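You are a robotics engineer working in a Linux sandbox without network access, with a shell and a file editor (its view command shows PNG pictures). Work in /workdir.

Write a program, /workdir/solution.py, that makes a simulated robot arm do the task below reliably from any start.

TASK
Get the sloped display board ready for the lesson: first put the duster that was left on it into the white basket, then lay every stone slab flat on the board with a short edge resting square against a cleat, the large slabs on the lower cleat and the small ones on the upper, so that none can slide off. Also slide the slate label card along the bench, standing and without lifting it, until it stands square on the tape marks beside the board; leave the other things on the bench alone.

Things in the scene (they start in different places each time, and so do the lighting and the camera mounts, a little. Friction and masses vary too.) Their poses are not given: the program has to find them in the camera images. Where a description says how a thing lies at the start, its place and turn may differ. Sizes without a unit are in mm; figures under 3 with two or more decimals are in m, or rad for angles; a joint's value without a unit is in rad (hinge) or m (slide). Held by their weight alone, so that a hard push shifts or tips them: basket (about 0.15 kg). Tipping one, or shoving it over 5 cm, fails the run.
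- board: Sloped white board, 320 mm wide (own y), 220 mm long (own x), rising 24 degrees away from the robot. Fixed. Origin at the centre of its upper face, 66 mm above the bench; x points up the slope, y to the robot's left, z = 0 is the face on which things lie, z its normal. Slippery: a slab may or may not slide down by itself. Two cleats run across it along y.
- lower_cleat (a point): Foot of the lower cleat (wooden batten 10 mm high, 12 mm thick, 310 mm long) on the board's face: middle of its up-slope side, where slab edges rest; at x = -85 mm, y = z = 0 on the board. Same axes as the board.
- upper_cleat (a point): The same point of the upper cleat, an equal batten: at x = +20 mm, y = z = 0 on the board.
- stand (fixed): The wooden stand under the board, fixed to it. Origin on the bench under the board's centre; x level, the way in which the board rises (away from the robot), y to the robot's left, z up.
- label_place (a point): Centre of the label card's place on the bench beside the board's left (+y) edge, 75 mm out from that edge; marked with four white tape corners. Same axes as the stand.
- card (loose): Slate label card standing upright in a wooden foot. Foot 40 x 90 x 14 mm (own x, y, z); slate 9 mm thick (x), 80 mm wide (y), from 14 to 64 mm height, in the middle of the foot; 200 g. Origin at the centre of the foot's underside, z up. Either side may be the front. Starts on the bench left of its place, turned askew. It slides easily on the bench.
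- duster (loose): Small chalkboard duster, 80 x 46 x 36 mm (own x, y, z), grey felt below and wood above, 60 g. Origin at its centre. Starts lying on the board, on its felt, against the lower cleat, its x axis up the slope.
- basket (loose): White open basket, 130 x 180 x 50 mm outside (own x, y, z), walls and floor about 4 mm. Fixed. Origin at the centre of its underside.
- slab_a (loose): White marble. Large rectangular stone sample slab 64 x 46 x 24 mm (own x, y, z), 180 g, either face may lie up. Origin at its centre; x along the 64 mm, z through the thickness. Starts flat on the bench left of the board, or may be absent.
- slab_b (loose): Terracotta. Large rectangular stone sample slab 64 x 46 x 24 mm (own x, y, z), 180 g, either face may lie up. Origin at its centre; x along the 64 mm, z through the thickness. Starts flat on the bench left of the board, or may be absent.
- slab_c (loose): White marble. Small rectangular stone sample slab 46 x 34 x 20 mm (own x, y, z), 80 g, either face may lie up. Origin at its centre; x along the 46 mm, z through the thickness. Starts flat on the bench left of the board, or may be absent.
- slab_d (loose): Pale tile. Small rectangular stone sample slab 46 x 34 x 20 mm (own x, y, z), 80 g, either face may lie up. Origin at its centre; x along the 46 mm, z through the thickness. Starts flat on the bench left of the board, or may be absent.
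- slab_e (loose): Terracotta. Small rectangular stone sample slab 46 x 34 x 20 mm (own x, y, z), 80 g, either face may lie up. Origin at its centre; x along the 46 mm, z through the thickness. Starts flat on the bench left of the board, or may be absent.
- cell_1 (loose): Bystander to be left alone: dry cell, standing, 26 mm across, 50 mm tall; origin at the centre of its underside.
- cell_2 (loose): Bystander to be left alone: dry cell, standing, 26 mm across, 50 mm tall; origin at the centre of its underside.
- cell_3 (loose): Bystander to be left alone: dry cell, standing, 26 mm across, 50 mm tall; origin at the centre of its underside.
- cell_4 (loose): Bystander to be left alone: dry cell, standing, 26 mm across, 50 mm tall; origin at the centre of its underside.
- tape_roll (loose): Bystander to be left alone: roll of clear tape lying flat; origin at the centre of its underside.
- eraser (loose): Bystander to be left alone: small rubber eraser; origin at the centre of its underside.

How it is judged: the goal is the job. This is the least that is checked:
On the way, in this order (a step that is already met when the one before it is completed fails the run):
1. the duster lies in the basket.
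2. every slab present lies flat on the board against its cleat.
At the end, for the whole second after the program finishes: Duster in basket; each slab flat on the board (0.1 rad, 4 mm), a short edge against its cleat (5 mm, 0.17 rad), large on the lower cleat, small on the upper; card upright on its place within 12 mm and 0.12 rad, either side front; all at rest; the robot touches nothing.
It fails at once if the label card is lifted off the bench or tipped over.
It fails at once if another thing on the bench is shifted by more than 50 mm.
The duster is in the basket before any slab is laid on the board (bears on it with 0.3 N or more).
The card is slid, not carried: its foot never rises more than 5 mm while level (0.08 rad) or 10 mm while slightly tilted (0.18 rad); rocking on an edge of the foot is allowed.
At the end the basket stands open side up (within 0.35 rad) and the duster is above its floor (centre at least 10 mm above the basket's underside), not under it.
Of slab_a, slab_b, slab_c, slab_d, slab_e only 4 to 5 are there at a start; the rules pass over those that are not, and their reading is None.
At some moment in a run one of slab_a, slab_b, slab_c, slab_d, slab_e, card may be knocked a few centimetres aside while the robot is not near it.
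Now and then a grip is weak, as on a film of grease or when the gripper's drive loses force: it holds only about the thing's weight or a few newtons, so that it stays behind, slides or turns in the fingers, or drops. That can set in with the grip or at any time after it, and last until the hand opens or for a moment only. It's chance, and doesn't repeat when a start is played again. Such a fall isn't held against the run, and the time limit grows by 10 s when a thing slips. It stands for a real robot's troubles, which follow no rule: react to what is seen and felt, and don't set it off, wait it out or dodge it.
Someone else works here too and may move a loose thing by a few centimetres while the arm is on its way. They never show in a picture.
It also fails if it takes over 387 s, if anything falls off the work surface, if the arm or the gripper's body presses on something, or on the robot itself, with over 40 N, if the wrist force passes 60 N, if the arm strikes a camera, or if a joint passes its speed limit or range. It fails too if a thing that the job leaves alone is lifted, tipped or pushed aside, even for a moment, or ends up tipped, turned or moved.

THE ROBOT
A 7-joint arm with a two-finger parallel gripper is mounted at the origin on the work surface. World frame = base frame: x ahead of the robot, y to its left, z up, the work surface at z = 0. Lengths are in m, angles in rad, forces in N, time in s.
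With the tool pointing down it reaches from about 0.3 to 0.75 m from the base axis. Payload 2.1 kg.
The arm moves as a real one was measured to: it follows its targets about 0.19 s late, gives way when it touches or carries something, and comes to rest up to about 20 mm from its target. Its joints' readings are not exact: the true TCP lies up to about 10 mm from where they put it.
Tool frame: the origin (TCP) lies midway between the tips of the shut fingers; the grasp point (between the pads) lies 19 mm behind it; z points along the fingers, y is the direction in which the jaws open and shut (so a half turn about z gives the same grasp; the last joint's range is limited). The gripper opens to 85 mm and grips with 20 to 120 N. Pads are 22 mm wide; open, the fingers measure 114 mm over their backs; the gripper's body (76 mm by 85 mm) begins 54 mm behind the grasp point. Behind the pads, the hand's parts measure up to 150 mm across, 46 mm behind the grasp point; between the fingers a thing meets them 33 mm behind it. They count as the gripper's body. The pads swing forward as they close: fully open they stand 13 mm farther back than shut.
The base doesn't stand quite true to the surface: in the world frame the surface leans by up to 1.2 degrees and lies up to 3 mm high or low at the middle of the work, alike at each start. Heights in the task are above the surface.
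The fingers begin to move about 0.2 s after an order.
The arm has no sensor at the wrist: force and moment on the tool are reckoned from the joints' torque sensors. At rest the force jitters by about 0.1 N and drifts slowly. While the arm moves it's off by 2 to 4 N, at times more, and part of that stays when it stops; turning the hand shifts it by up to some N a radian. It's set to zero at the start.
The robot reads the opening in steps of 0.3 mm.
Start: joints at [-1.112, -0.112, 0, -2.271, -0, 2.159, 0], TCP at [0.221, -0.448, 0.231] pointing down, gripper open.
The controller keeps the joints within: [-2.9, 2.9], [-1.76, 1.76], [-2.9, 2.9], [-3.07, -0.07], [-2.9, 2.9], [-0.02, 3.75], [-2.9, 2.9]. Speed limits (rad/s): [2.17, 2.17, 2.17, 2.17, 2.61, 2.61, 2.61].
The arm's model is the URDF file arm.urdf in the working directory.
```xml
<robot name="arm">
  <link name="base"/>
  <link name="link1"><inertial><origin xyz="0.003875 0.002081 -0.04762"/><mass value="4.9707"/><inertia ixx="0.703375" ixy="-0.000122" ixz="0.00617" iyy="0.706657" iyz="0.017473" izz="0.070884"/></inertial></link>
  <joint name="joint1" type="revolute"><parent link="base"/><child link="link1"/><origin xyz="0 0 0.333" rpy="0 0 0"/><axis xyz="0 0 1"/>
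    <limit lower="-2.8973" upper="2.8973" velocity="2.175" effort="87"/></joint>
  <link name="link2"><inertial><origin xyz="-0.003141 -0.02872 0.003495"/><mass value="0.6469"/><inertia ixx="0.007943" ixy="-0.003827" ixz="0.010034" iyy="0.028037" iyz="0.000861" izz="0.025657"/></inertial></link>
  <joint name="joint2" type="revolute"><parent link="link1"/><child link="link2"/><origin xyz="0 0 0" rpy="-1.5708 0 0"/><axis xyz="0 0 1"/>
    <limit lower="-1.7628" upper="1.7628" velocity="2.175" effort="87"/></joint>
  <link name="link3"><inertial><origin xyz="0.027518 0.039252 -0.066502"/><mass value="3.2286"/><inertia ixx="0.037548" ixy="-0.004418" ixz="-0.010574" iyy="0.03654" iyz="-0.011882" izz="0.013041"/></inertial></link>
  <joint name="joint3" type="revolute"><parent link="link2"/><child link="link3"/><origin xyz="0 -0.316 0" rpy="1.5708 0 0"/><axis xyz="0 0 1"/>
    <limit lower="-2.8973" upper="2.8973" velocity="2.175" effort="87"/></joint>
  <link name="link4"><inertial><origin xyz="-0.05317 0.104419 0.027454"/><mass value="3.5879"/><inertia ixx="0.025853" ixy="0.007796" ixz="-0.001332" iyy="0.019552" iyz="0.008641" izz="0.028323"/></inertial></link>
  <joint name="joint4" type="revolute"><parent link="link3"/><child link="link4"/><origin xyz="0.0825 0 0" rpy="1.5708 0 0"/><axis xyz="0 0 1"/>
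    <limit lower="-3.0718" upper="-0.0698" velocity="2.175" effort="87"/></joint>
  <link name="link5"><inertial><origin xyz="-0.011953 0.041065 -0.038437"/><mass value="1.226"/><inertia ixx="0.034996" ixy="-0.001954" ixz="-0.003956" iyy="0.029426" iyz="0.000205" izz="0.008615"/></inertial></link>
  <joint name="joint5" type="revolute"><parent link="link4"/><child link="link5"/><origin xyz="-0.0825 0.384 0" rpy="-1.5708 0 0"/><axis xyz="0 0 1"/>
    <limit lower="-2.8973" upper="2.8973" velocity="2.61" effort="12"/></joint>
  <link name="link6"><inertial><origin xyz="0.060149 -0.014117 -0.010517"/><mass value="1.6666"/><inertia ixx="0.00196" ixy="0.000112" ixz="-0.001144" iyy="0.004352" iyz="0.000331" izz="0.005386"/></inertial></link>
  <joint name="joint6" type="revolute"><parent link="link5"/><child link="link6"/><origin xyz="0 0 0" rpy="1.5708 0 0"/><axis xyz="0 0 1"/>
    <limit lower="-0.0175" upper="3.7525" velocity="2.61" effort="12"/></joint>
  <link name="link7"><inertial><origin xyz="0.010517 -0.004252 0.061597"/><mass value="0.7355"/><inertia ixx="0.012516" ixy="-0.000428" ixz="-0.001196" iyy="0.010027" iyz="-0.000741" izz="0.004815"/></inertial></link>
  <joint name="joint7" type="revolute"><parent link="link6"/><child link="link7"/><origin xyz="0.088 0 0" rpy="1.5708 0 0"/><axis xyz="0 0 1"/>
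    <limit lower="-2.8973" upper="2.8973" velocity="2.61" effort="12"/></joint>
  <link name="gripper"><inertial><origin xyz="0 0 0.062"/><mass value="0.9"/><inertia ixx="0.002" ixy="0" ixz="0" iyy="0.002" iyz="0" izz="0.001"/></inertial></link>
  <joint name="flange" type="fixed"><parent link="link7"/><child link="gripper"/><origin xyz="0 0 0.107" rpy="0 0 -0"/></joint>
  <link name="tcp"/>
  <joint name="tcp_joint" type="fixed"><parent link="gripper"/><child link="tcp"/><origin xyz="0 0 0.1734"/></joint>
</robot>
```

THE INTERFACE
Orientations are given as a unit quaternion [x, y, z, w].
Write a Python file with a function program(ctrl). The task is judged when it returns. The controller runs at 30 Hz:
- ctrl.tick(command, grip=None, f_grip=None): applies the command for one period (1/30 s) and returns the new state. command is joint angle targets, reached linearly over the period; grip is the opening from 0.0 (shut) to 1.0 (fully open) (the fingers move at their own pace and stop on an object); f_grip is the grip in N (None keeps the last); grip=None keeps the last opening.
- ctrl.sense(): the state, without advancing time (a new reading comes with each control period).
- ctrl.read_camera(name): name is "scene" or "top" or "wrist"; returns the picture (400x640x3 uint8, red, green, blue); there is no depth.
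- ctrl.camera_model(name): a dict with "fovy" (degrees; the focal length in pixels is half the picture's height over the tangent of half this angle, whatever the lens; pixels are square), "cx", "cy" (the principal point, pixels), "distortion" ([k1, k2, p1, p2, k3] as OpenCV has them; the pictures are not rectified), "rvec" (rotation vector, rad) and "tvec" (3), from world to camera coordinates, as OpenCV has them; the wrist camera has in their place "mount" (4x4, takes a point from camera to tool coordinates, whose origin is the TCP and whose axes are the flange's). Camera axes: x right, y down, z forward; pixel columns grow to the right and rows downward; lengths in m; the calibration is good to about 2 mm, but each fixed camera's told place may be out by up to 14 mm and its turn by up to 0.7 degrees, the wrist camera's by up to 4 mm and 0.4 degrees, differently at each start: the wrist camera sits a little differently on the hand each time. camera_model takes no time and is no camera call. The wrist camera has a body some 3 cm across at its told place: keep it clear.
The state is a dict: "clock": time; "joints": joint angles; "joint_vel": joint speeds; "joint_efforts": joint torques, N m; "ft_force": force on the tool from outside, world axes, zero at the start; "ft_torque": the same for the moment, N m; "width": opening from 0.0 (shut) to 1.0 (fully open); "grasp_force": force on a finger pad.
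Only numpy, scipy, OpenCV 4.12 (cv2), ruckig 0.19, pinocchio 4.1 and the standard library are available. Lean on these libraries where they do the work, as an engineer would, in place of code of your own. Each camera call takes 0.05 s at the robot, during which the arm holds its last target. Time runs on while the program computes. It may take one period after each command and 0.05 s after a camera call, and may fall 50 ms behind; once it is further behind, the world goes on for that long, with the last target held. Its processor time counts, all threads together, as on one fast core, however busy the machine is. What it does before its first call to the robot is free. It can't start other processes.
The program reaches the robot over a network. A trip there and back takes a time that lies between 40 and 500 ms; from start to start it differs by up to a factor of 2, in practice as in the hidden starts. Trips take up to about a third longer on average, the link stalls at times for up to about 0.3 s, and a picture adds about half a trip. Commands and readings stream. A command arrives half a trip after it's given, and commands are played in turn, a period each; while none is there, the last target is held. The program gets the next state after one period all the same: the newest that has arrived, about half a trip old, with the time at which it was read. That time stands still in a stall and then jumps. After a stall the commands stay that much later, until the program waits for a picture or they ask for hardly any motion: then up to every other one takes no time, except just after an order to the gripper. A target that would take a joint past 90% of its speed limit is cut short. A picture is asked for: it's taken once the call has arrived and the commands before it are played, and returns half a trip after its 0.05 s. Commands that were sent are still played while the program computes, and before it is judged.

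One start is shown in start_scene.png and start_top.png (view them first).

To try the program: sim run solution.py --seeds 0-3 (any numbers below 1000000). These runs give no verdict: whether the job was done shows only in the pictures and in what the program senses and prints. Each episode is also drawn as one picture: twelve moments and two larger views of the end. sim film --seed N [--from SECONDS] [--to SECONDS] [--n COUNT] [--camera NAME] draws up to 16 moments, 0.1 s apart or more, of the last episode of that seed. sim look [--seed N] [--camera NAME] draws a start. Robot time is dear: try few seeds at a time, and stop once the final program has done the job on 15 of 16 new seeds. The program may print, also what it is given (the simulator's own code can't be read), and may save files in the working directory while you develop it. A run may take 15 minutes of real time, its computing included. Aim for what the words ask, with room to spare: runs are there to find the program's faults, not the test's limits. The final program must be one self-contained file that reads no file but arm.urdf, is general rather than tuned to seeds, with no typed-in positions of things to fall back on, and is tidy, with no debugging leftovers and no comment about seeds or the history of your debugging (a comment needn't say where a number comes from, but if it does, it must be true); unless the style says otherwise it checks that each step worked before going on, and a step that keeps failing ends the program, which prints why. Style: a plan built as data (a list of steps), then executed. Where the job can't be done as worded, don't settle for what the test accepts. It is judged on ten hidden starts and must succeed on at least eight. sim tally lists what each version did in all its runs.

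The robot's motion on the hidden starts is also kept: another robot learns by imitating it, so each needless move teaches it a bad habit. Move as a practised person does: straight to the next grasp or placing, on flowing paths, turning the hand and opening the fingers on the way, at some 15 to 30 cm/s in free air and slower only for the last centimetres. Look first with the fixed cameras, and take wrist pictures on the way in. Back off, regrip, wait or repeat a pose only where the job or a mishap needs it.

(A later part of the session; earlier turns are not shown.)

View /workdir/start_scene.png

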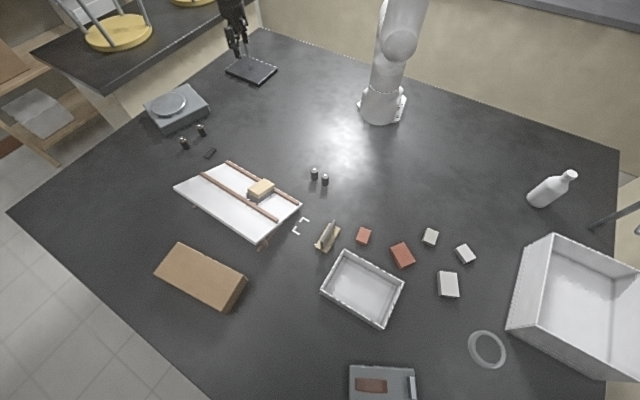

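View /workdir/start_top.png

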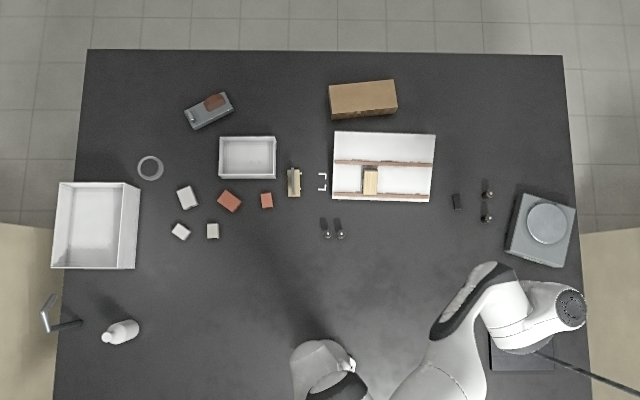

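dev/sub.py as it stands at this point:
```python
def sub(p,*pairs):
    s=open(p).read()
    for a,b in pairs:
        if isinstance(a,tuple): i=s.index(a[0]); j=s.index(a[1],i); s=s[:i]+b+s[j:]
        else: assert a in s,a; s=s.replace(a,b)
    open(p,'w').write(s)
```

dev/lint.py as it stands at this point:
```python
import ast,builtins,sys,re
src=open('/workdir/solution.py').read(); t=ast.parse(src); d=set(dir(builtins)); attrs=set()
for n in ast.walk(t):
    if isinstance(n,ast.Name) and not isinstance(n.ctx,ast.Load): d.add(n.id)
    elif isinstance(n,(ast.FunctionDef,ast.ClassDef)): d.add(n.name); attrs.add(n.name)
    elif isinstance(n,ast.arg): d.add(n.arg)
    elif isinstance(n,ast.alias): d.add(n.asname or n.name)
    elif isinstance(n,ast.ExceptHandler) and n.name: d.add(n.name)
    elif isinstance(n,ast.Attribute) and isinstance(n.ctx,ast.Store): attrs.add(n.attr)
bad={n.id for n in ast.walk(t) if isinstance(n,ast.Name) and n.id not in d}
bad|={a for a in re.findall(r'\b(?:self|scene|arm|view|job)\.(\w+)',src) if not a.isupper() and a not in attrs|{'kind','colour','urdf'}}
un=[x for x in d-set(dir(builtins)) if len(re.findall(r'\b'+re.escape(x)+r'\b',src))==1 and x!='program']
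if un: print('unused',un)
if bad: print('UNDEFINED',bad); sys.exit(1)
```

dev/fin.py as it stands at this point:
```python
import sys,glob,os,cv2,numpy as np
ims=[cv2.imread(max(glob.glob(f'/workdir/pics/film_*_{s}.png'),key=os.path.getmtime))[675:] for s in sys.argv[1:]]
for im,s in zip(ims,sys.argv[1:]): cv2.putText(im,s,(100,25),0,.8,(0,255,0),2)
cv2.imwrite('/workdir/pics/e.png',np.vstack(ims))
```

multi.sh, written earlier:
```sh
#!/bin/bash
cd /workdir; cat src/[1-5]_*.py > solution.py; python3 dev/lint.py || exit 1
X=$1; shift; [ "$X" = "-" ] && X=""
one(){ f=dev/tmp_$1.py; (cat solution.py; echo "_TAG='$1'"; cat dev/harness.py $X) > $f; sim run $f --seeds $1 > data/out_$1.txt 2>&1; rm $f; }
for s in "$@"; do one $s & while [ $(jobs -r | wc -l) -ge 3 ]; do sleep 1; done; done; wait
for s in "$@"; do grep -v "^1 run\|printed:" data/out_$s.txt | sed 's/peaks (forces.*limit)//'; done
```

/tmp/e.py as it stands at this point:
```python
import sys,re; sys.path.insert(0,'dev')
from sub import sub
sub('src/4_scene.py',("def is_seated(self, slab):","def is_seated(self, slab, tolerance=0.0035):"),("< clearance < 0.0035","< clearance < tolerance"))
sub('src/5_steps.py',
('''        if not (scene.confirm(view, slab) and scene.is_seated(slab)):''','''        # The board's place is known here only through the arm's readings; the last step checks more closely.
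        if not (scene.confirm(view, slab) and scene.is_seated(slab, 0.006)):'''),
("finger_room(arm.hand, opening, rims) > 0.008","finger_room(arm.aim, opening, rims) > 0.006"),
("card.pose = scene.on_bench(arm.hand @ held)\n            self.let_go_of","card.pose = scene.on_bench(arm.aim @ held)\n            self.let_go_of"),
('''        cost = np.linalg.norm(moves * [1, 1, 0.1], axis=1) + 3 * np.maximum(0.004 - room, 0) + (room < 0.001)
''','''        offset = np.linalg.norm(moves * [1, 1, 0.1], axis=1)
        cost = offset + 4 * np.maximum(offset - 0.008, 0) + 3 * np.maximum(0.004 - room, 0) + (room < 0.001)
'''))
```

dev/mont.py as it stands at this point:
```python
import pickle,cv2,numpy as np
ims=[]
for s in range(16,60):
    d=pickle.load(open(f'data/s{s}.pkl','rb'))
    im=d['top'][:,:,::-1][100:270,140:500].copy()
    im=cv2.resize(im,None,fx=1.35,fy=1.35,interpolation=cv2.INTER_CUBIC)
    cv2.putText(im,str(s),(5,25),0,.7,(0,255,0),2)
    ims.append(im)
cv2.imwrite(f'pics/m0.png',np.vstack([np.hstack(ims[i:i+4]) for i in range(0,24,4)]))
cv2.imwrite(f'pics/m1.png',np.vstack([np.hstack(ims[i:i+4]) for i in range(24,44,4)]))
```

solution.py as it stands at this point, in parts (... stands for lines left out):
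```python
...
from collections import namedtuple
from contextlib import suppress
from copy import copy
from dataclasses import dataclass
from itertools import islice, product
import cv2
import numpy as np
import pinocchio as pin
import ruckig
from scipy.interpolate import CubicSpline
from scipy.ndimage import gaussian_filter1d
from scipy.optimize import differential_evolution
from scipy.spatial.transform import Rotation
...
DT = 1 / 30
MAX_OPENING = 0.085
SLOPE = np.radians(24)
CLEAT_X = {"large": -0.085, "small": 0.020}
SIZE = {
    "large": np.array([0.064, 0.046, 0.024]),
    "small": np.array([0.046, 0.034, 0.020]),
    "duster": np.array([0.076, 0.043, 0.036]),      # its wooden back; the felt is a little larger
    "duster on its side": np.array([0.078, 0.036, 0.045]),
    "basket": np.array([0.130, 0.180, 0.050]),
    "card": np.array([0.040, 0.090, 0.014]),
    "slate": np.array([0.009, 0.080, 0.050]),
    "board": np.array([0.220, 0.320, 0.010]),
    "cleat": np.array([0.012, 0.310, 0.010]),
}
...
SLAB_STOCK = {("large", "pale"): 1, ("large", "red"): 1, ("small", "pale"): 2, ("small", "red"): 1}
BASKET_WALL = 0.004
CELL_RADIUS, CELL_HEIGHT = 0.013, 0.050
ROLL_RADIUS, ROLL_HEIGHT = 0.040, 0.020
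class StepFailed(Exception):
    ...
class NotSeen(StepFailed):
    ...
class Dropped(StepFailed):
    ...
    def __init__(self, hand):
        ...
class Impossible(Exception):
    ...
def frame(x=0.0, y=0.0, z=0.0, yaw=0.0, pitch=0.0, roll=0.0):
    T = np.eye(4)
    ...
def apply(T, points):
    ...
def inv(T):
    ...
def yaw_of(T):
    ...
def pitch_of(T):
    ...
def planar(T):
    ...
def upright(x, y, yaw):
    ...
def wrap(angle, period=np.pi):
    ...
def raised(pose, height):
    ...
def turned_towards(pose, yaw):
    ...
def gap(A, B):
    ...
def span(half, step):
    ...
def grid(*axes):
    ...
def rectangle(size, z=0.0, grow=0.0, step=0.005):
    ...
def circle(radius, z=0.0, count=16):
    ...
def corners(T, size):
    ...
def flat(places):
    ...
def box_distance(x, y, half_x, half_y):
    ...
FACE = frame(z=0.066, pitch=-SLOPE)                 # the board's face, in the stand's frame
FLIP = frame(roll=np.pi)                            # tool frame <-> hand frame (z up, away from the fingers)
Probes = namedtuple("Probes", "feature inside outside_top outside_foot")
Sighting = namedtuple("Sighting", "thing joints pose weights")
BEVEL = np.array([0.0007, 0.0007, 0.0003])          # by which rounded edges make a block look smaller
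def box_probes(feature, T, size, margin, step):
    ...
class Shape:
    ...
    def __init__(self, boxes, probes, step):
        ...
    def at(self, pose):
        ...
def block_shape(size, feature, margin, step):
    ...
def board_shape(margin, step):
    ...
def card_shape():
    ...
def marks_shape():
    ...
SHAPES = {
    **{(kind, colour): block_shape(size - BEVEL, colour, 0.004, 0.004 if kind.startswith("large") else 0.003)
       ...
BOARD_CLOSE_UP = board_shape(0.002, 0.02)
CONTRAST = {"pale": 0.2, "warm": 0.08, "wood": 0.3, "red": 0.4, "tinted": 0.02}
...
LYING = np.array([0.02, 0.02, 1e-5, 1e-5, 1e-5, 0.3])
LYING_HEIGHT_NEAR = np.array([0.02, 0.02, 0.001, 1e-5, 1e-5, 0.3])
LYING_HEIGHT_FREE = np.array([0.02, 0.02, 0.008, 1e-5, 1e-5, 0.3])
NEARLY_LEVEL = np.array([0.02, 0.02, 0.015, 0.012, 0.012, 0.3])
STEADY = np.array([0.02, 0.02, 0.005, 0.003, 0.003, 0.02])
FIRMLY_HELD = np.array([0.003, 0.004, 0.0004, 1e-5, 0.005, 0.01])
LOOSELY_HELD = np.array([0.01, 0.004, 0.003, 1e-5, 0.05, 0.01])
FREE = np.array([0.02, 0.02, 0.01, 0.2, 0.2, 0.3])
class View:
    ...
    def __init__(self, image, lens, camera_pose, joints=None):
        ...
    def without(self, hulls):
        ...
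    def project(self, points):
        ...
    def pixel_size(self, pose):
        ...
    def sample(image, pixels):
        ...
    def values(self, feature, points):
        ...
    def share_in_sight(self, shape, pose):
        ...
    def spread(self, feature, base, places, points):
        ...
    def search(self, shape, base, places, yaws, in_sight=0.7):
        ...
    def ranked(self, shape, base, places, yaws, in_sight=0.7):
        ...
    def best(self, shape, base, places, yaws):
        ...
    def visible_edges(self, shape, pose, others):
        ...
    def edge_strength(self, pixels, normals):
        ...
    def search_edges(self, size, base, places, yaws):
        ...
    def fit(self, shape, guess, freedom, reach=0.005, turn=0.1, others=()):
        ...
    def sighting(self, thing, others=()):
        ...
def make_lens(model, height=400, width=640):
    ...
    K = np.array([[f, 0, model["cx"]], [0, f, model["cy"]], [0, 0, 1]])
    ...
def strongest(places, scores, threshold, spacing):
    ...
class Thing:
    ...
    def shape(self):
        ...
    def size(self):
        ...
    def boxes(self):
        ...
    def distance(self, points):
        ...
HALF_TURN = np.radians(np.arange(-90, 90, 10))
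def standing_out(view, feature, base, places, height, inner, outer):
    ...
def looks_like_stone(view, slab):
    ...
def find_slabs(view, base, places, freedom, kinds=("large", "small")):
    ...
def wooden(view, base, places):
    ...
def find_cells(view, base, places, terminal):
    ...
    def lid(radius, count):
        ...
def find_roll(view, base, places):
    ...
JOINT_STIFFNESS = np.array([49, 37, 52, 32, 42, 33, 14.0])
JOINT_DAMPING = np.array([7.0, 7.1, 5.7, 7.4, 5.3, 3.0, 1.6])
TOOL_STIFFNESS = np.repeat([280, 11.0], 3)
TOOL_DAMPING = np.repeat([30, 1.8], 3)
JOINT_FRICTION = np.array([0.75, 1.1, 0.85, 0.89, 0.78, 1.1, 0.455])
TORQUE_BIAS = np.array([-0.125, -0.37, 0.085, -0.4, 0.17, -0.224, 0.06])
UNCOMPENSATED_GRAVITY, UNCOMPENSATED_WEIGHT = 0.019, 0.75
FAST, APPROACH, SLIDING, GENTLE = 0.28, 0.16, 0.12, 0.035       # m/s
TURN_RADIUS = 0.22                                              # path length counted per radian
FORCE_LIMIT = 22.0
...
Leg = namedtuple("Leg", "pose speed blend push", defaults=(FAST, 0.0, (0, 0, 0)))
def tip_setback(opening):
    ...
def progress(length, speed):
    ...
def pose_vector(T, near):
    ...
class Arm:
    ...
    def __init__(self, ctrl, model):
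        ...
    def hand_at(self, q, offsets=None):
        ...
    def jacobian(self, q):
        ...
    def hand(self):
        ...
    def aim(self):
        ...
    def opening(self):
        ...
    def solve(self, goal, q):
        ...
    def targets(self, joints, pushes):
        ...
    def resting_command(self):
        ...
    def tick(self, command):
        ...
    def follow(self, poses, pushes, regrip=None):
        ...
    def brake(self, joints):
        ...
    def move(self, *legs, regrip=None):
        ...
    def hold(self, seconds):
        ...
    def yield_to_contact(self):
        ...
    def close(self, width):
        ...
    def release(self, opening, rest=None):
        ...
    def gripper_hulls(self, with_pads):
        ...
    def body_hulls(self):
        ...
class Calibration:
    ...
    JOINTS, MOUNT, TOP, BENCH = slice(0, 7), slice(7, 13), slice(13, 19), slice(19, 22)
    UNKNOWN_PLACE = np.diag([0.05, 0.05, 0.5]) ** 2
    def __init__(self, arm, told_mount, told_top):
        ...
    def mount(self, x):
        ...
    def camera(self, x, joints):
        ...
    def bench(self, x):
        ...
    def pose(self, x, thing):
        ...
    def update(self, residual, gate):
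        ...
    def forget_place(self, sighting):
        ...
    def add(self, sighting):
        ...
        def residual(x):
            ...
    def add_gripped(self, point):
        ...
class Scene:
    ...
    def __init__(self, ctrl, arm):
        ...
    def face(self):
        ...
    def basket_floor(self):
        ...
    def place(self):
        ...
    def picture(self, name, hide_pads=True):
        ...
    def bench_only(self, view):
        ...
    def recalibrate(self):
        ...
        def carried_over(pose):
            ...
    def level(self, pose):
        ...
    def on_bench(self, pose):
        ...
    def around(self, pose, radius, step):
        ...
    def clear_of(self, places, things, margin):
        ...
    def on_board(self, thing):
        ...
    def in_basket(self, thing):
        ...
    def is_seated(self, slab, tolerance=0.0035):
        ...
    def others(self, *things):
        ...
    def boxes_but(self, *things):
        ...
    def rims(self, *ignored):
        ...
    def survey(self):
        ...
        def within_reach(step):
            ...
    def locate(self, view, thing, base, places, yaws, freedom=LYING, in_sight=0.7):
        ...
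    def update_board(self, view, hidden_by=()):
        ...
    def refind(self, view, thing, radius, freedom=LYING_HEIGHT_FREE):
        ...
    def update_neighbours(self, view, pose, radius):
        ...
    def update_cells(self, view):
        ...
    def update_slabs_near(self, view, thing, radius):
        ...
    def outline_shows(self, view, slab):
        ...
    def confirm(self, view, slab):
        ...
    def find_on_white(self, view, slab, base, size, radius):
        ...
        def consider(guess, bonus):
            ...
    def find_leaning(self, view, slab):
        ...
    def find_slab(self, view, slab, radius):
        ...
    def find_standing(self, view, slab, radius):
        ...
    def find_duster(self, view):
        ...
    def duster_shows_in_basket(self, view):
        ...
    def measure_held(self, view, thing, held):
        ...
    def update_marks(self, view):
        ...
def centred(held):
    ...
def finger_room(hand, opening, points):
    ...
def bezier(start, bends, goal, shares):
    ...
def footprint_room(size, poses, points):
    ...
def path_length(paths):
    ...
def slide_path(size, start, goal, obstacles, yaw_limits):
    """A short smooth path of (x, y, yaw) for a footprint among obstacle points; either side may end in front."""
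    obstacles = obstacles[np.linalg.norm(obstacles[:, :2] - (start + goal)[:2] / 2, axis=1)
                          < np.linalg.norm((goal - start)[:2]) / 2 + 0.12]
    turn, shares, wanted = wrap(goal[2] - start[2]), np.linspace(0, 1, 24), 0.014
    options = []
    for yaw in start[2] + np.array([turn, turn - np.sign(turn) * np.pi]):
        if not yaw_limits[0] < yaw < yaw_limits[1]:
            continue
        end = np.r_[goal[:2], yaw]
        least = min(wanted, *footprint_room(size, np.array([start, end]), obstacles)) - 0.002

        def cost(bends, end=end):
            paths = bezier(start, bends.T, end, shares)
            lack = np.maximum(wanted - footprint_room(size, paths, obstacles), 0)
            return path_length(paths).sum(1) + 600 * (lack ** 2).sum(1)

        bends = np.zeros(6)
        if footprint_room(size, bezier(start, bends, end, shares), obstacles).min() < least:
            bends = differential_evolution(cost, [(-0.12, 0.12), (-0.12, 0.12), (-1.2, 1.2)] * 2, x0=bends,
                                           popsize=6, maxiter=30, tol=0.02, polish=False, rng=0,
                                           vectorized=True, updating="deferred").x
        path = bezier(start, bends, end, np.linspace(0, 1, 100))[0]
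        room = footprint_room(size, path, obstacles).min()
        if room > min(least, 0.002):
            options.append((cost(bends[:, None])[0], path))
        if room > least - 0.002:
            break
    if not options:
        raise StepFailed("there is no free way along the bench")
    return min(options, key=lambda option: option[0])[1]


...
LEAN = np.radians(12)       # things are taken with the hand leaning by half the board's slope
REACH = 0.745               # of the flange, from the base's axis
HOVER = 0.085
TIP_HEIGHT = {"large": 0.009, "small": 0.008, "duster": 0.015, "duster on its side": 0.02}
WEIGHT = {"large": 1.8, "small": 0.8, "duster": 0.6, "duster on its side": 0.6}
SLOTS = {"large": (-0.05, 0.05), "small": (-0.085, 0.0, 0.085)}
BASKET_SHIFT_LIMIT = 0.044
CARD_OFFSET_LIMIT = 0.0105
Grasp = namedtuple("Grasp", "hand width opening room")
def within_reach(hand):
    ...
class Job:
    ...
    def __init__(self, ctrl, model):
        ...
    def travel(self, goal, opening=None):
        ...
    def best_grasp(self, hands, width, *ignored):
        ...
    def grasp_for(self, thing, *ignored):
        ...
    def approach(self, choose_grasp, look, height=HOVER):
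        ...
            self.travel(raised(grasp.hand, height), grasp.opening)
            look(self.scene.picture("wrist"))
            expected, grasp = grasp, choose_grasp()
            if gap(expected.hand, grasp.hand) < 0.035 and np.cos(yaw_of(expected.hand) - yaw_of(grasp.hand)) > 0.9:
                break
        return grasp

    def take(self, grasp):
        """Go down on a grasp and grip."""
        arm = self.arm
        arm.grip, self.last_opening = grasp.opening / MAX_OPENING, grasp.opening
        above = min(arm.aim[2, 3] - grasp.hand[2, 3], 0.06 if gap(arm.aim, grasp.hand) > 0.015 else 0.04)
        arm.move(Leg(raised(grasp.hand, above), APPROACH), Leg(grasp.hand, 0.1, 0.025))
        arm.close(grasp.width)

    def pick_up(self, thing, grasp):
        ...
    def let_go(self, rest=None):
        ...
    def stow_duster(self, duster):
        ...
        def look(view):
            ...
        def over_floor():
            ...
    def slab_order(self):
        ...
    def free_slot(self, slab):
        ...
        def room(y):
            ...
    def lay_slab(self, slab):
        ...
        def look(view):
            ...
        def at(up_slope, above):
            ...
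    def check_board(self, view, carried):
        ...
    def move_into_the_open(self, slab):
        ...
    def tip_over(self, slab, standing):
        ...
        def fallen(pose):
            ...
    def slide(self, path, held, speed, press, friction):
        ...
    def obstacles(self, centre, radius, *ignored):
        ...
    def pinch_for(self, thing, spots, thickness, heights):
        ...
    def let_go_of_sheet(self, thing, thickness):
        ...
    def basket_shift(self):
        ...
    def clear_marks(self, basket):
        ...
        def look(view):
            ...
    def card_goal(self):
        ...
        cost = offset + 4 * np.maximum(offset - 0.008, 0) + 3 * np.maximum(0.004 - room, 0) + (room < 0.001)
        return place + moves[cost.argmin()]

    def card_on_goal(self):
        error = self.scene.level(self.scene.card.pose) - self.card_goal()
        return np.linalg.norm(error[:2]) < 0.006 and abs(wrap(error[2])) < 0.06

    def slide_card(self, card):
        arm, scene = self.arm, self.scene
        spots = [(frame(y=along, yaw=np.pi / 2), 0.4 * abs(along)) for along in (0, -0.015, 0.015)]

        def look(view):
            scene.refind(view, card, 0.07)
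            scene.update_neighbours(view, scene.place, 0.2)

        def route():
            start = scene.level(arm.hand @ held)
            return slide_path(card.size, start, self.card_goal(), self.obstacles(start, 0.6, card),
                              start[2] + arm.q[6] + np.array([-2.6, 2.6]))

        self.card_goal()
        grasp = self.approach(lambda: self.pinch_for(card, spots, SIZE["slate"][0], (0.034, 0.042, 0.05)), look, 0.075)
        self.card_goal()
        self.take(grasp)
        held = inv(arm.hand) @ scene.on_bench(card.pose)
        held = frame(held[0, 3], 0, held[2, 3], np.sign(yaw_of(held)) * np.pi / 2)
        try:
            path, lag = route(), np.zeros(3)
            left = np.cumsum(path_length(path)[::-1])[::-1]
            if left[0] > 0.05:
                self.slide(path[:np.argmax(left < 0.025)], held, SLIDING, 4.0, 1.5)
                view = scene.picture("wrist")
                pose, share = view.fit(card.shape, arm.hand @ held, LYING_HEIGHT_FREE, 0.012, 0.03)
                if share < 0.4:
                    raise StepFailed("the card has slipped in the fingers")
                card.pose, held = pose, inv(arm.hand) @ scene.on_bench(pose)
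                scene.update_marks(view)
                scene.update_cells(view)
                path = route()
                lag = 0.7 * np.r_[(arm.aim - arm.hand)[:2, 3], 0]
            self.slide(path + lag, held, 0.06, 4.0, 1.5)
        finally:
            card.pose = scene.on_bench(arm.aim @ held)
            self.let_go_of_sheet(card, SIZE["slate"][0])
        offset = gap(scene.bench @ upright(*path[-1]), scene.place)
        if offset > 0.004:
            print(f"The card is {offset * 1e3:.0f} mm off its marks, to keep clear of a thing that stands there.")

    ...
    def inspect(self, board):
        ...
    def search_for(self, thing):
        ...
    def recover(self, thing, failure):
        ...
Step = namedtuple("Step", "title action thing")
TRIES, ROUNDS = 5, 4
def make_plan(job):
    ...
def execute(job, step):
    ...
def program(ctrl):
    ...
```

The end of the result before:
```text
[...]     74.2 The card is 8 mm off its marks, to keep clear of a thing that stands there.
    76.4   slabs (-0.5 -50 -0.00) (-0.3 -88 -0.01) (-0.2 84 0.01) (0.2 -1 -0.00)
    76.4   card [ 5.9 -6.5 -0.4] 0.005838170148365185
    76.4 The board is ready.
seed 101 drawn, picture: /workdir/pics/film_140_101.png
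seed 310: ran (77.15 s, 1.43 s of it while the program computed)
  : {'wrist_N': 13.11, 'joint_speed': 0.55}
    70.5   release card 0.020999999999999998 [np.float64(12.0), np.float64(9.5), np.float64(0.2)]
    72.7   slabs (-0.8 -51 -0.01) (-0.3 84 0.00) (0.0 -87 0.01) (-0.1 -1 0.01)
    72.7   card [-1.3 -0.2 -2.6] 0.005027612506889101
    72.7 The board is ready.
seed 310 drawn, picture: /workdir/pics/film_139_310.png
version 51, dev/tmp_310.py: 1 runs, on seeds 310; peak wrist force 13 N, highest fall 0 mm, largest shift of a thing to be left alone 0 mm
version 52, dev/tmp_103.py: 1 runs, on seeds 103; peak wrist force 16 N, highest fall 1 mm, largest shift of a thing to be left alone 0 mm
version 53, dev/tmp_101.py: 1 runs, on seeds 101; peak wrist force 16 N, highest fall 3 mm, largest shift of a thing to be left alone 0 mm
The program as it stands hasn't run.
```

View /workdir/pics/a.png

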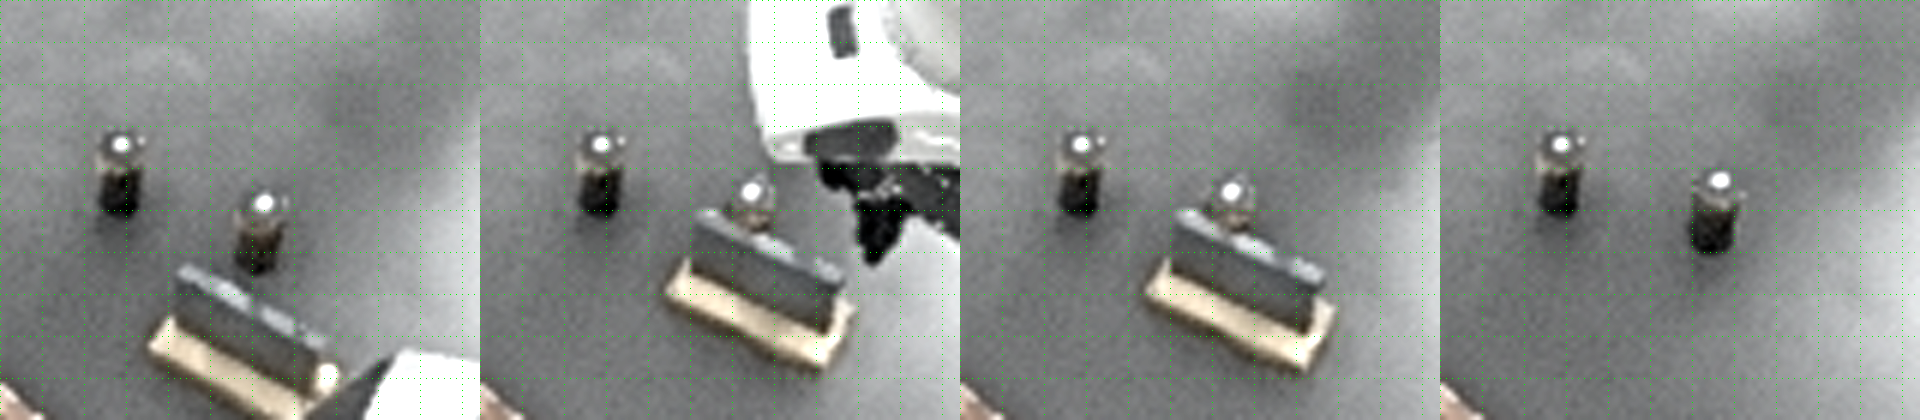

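```bash
cd /workdir; cat > /tmp/e.py <<'E'
import sys,re; sys.path.insert(0,'dev')
from sub import sub
sub('src/5_steps.py',
('''    def take(self, grasp):
        """Go down on a grasp and grip."""''','''    def take(self, grasp, sidestep=None):
        """Go down on a grasp and grip; with the fingers around the thing, the hand may first be shifted a little."""'''),
('''        arm.move(Leg(raised(grasp.hand, above), APPROACH), Leg(grasp.hand, 0.1, 0.025))
''','''        legs = [Leg(raised(grasp.hand, above), APPROACH), Leg(grasp.hand, 0.1, 0.025)]
        if sidestep is not None:
            legs.append(Leg(frame(*sidestep) @ grasp.hand, GENTLE, 0.012))
        arm.move(*legs)
'''),
('''    def slide_card(self''','''    def away_from_neighbour(self, card):
        """A shift of the grip that keeps the closing fingers from pushing the card against a thing beside it."""
        rims = self.scene.rims(card)
        distances = card.distance(rims)
        across = apply(inv(card.pose), rims[distances.argmin()])[0]
        if distances.min() > 0.01 or abs(across) < 0.012:
            return None
        return -np.sign(across) * 0.006 * card.pose[:3, 0]

    def slide_card(self'''),
('''        self.card_goal()
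        self.take(grasp)''','''        self.card_goal()
        self.take(grasp, self.away_from_neighbour(card))'''))
E
python3 /tmp/e.py; dev/multi.sh dev/cell.py 203; sim tally | tail -2; awk 'length>120{print FNR": "length}' solution.py;  sim film --seed 203 --from 12.5 --to 83.9 --n 4 --camera scene; python3 - <<'E'
import cv2,numpy as np,glob,os
b=cv2.imread(max(glob.glob('pics/part_*_203.png'),key=os.path.getmtime))
c=[cv2.resize(b[y+170:y+240,x+280:x+360],None,fx=6,fy=6,interpolation=cv2.INTER_CUBIC) for y,x in ((0,0),(0,600),(450,0),(450,600))]
for x in c: x[::42,::6]=(0,255,0); x[::6,::42]=(0,255,0)
cv2.imwrite('pics/a.png',np.clip(np.hstack(c)*1.6,0,255).astype(np.uint8))
E
```

View /workdir/pics/a.png

```text
seed 203: ran (85.45 s, 1.16 s of it while the program computed)
  : {'wrist_N': 13.52, 'joint_speed': 0.58}; upsets: ['basket was moved 23 mm at 8.2 s', 'card knocked at 13.7 s']
    79.6   release card 0.033 [np.float64(28.6), np.float64(28.6), np.float64(28.6)]
    81.7   slabs (-0.3 -51 -0.00) (-0.5 49 0.00) (-0.2 -87 -0.00) (-0.5 -2 -0.01) (0.0 84 -0.00)
    81.7   card [-1.1  3.9 -0.6] 0.00042572773197879776
    81.7 The board is ready.
seed 203 drawn, picture: /workdir/pics/film_142_203.png
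version 54, dev/tmp_203.py: 1 runs, on seeds 203; peak wrist force 14 N, highest fall 1 mm, largest shift of a thing to be left alone 8 mm
The program as it stands hasn't run.
picture: /workdir/pics/part_18_203.png
```

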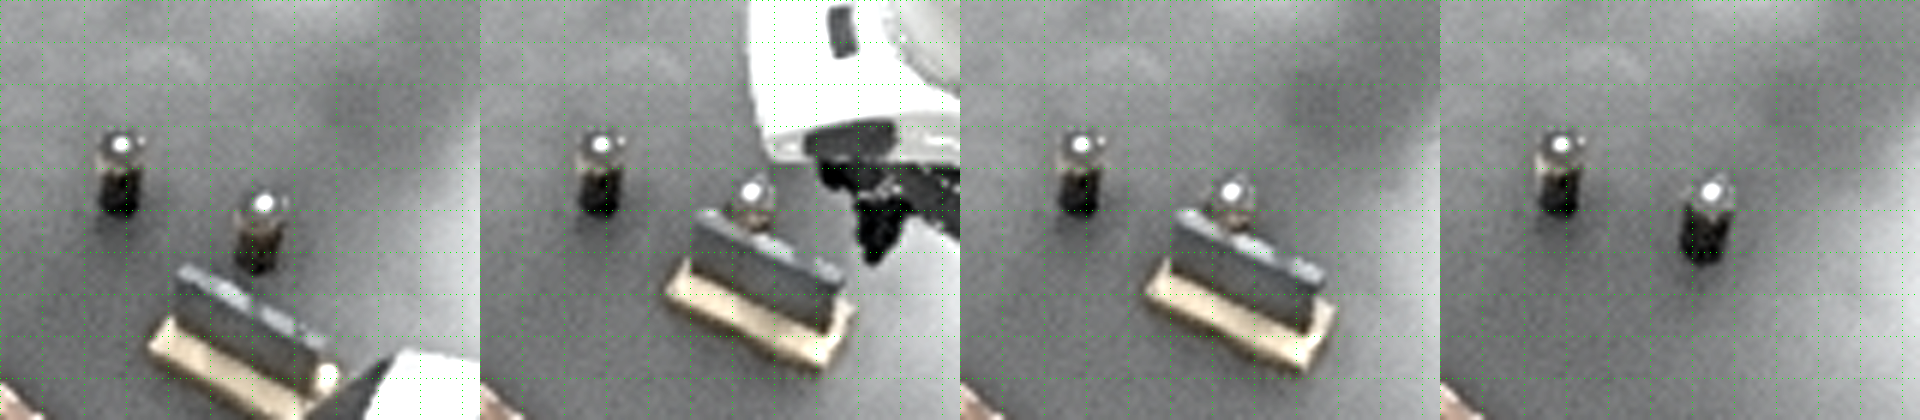

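```bash
cd /workdir; cat src/[1-5]_*.py > solution.py; python3 dev/lint.py; md5sum solution.py; sim run solution.py --seeds 400-403 2>&1 | sed 's/peaks (forces.*limit)//' | grep -v drawn; python3 dev/fin.py 400 401 402 403; sim tally | tail -1
```

View /workdir/pics/e.png

```text
9a4e4d263eef7064fb18cd70969dfbf1  solution.py
seed 400: ran (76.35 s, 1.58 s of it while the program computed)
  : {'wrist_N': 18.72, 'joint_speed': 0.54}; upsets: ['slab_c knocked at 52.3 s']
  printed:
    The card is 7 mm off its marks, to keep clear of a thing that stands there.
    The board is ready.
seed 401: ran (72.78 s, 0.95 s of it while the program computed)
  : {'wrist_N': 12.76, 'joint_speed': 0.52}; upsets: ['basket was moved 19 mm at 7.5 s']
  printed:
    Trying to lay a small red slab: it slipped out of the fingers.
    The board is ready.
seed 402: ran (72.38 s, 1.18 s of it while the program computed)
  : {'wrist_N': 13.92, 'joint_speed': 0.56}; upsets: ['basket was moved 20 mm at 7.7 s']
  printed:
    The board is ready.
seed 403: ran (87.69 s, 1.12 s of it while the program computed)
  : {'wrist_N': 14.07, 'joint_speed': 0.56}; upsets: ['slab_b knocked at 7.3 s', 'basket was moved 28 mm at 7.6 s']
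  printed:
    The board is ready.
4 run
version 55, solution.py as it stands: 4 runs, on seeds 400-403; peak wrist force 19 N, highest fall 4 mm, largest shift of a thing to be left alone 3 mm
```

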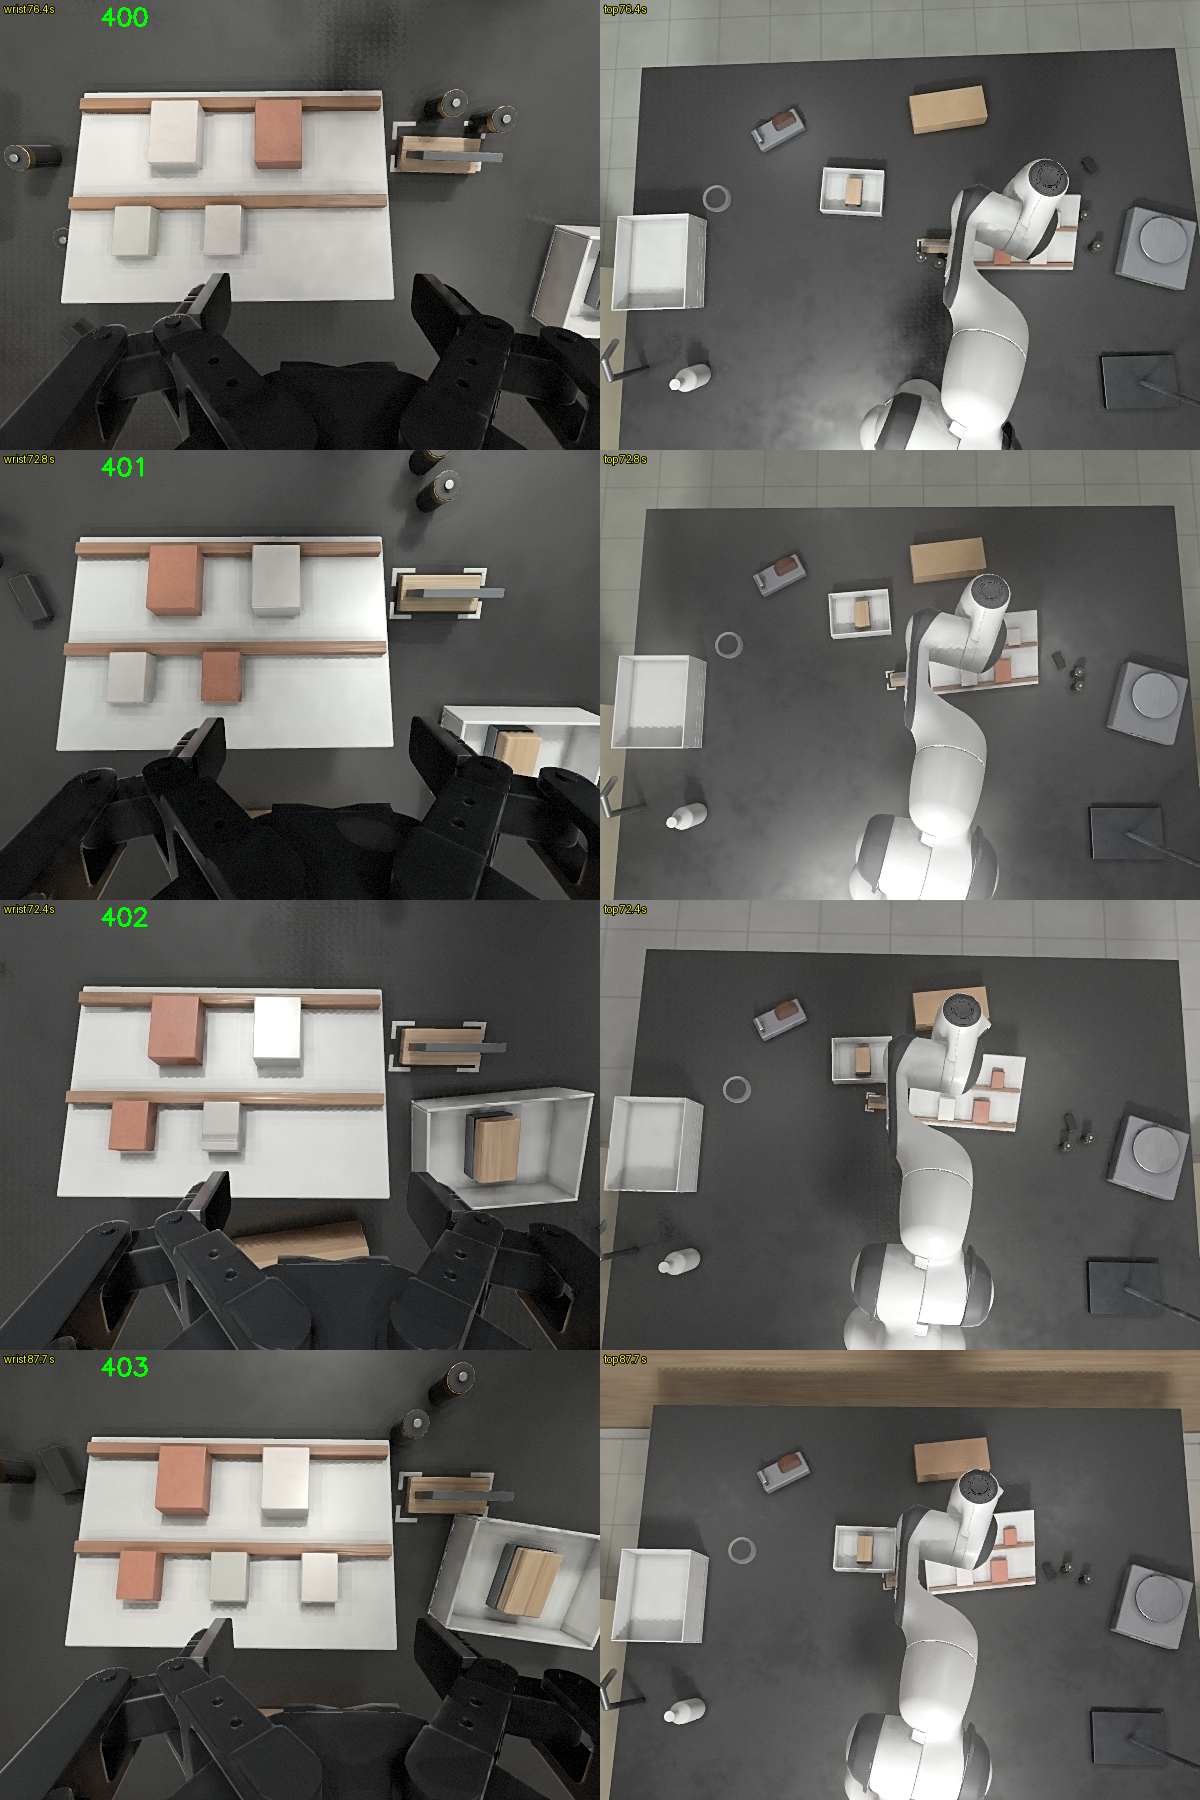

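```bash
cd /workdir; sim film --seed 400 --from 67.5 --to 73.5 --n 16 --camera wrist; cp $(ls -t pics/part_* | head -1) pics/a.png
```

View /workdir/pics/a.png

```text
picture: /workdir/pics/part_19_400.png
```

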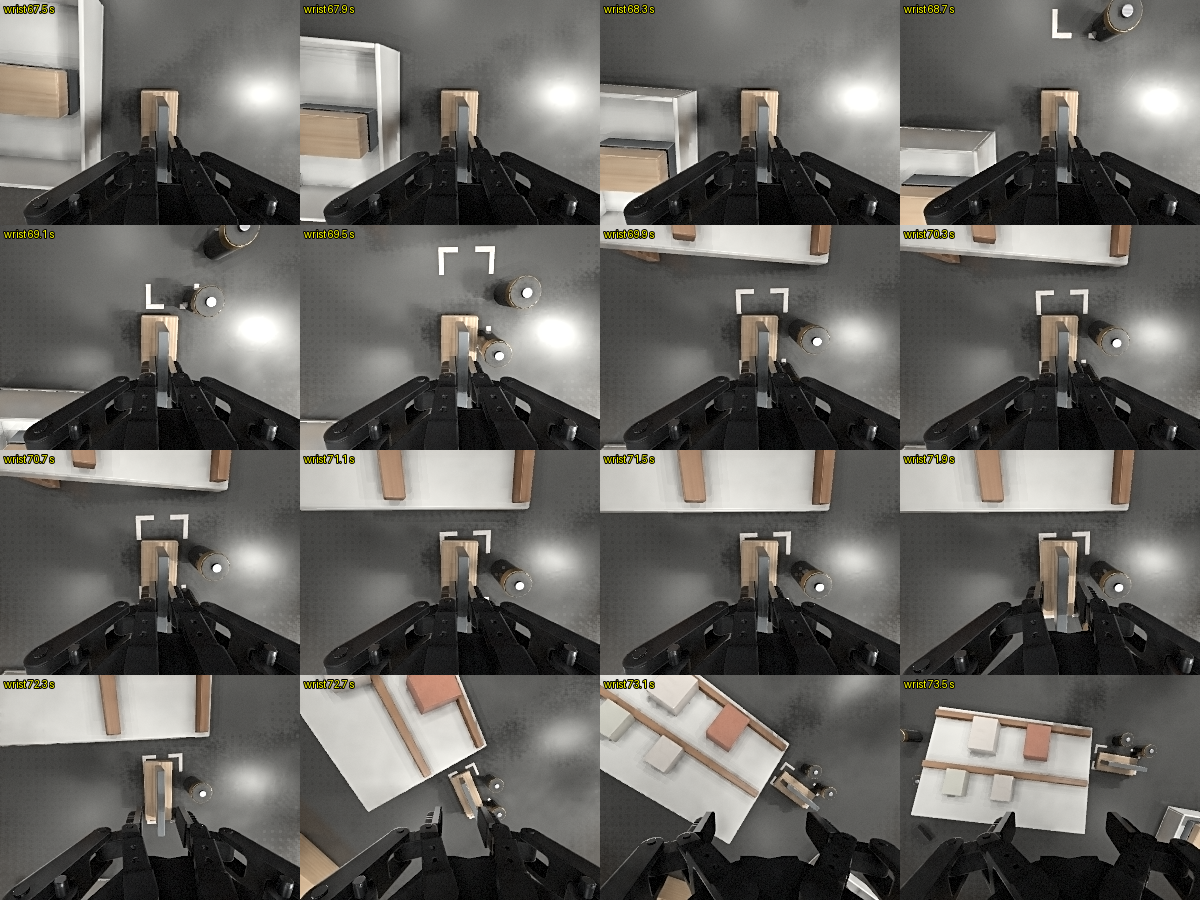

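```bash
cd /workdir; cp solution.py /tmp/old_solution.py; cat > /tmp/e.py <<'E'
import sys,re; sys.path.insert(0,'dev')
from sub import sub
sub('src/5_steps.py',
('''        least = min(wanted, *footprint_room(size, np.array([start, end]), obstacles)) - 0.002
''','''        # Where an end of the path is tight, the room has to grow with the distance from it.
        at_start, at_end = footprint_room(size, np.array([start, end]), obstacles)
        growth = 0.3 * path_length(np.array([start, end]))[0]
        needed = np.minimum(np.minimum(at_start + growth * shares, at_end + growth * (1 - shares)), wanted)
        least = needed.min() - 0.002
'''),
('''        def cost(bends, end=end):''','''        def cost(bends, end=end, needed=needed):'''),
('''np.maximum(wanted - footprint_room(size, paths, obstacles), 0)''','''np.maximum(needed + 0.002 - footprint_room(size, paths, obstacles), 0)'''),
('''        if footprint_room(size, bezier(start, bends, end, shares), obstacles).min() < least:
''','''        if (footprint_room(size, bezier(start, bends, end, shares), obstacles) < needed - 0.002).any():
'''))
E
python3 /tmp/e.py; cat src/[1-5]_*.py > solution.py; cat dev/c1.py - > dev/c5.py <<'E'
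import importlib.util
sp=importlib.util.spec_from_file_location('old','/tmp/old_solution.py'); old=importlib.util.module_from_spec(sp); sp.loader.exec_module(old)
class C:
    def __init__(s,d): s.d=d
    def sense(s): return s.d['s']
    def camera_model(s,n): return s.d[n+'_m']
    def read_camera(s,n): return s.d[n]
model=pin.buildModelFromUrdf('arm.urdf')
def rep(tag,start,goal,obs):
    o=''; show=False
    for f in (old.slide_path,slide_path):
        t0=time.time()
        try: p=f(SIZE['card'],start,goal,obs,start[2]+np.array([-2.6,2.6]))
        except Exception as e: o+=' | FAIL'; show=True; continue
        dt=time.time()-t0; r=footprint_room(SIZE['card'],p,obs)*1e3; l=np.r_[np.cumsum(path_length(p)[::-1])[::-1],0]; far=(l>.025)&(l<l[0]-.025)
        o+=' | len %3.0f ends %2.0f %2.0f mid %4.1f min %4.1f %.2fs'%(l[0]*1e3,r[0],r[-1],r[far].min(initial=99),r.min(),dt); show|=r[far].min(initial=99)<11
        if f is slide_path and l[0]>.05:
            q=f(SIZE['card'],p[np.argmax(l<.025)],goal,obs,start[2]+np.array([-2.6,2.6])); o+=' last %.0f'%(path_length(q).sum()*1e3)
    if show: print(tag,o)
obs=np.vstack([circle(.013,0,20)+[-.029,.042,0],circle(.013,0,20)+[-.036,.005,0],np.c_[np.linspace(-.06,.14,40),np.full(40,-.075),np.zeros(40)]])
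rep('400like',np.array([.0,.3,.1]),np.array([.007,-.002,0]),obs)
for s in range(60):
    j=Job(C(pickle.load(open(f'data/s{s}.pkl','rb'))),model); j.scene.survey(); sc=j.scene; sc.slabs=[]; sc.duster.pose=sc.basket.pose
    try:
        sh=j.basket_shift()
        if sh is not None: sc.basket.pose=sc.duster.pose=frame(*sh[:2])@sc.basket.pose
        st=sc.level(sc.card.pose); rep(s,st,j.card_goal(),j.obstacles(st,.6,sc.card))
    except Impossible as e: print(s,str(e)[:30])
E
python3 dev/c5.py
```

```text
400like  | len 302 ends 199  3 mid  1.9 min  1.9 0.00s | len 306 ends 199  3 mid  8.5 min  3.0 0.01s last 20
7 the basket covers the tape mar
8  | len 123 ends 69  6 mid  8.3 min  5.8 0.00s | len 124 ends 69  6 mid 10.8 min  5.8 0.03s last 23
15 the basket covers the tape mar
18  | FAIL | FAIL
20 something that has to stay whe
36 something that has to stay whe
39 the basket covers the tape mar
41  | len 118 ends 29  4 mid  7.2 min  4.0 0.00s | len 119 ends 29  4 mid 11.8 min  4.0 0.03s last 24
50  | len 136 ends  6 30 mid  6.1 min  4.5 0.00s | len 139 ends  6 30 mid 13.2 min  5.4 0.03s last 25
51  | len 371 ends 40 16 mid  5.2 min  5.2 0.09s | len 370 ends 40 16 mid  3.8 min  3.8 0.09s last 20
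56  | len  96 ends 32  8 mid 10.8 min  8.1 0.00s | len  98 ends 32  8 mid 16.4 min  8.1 0.04s last 25
```

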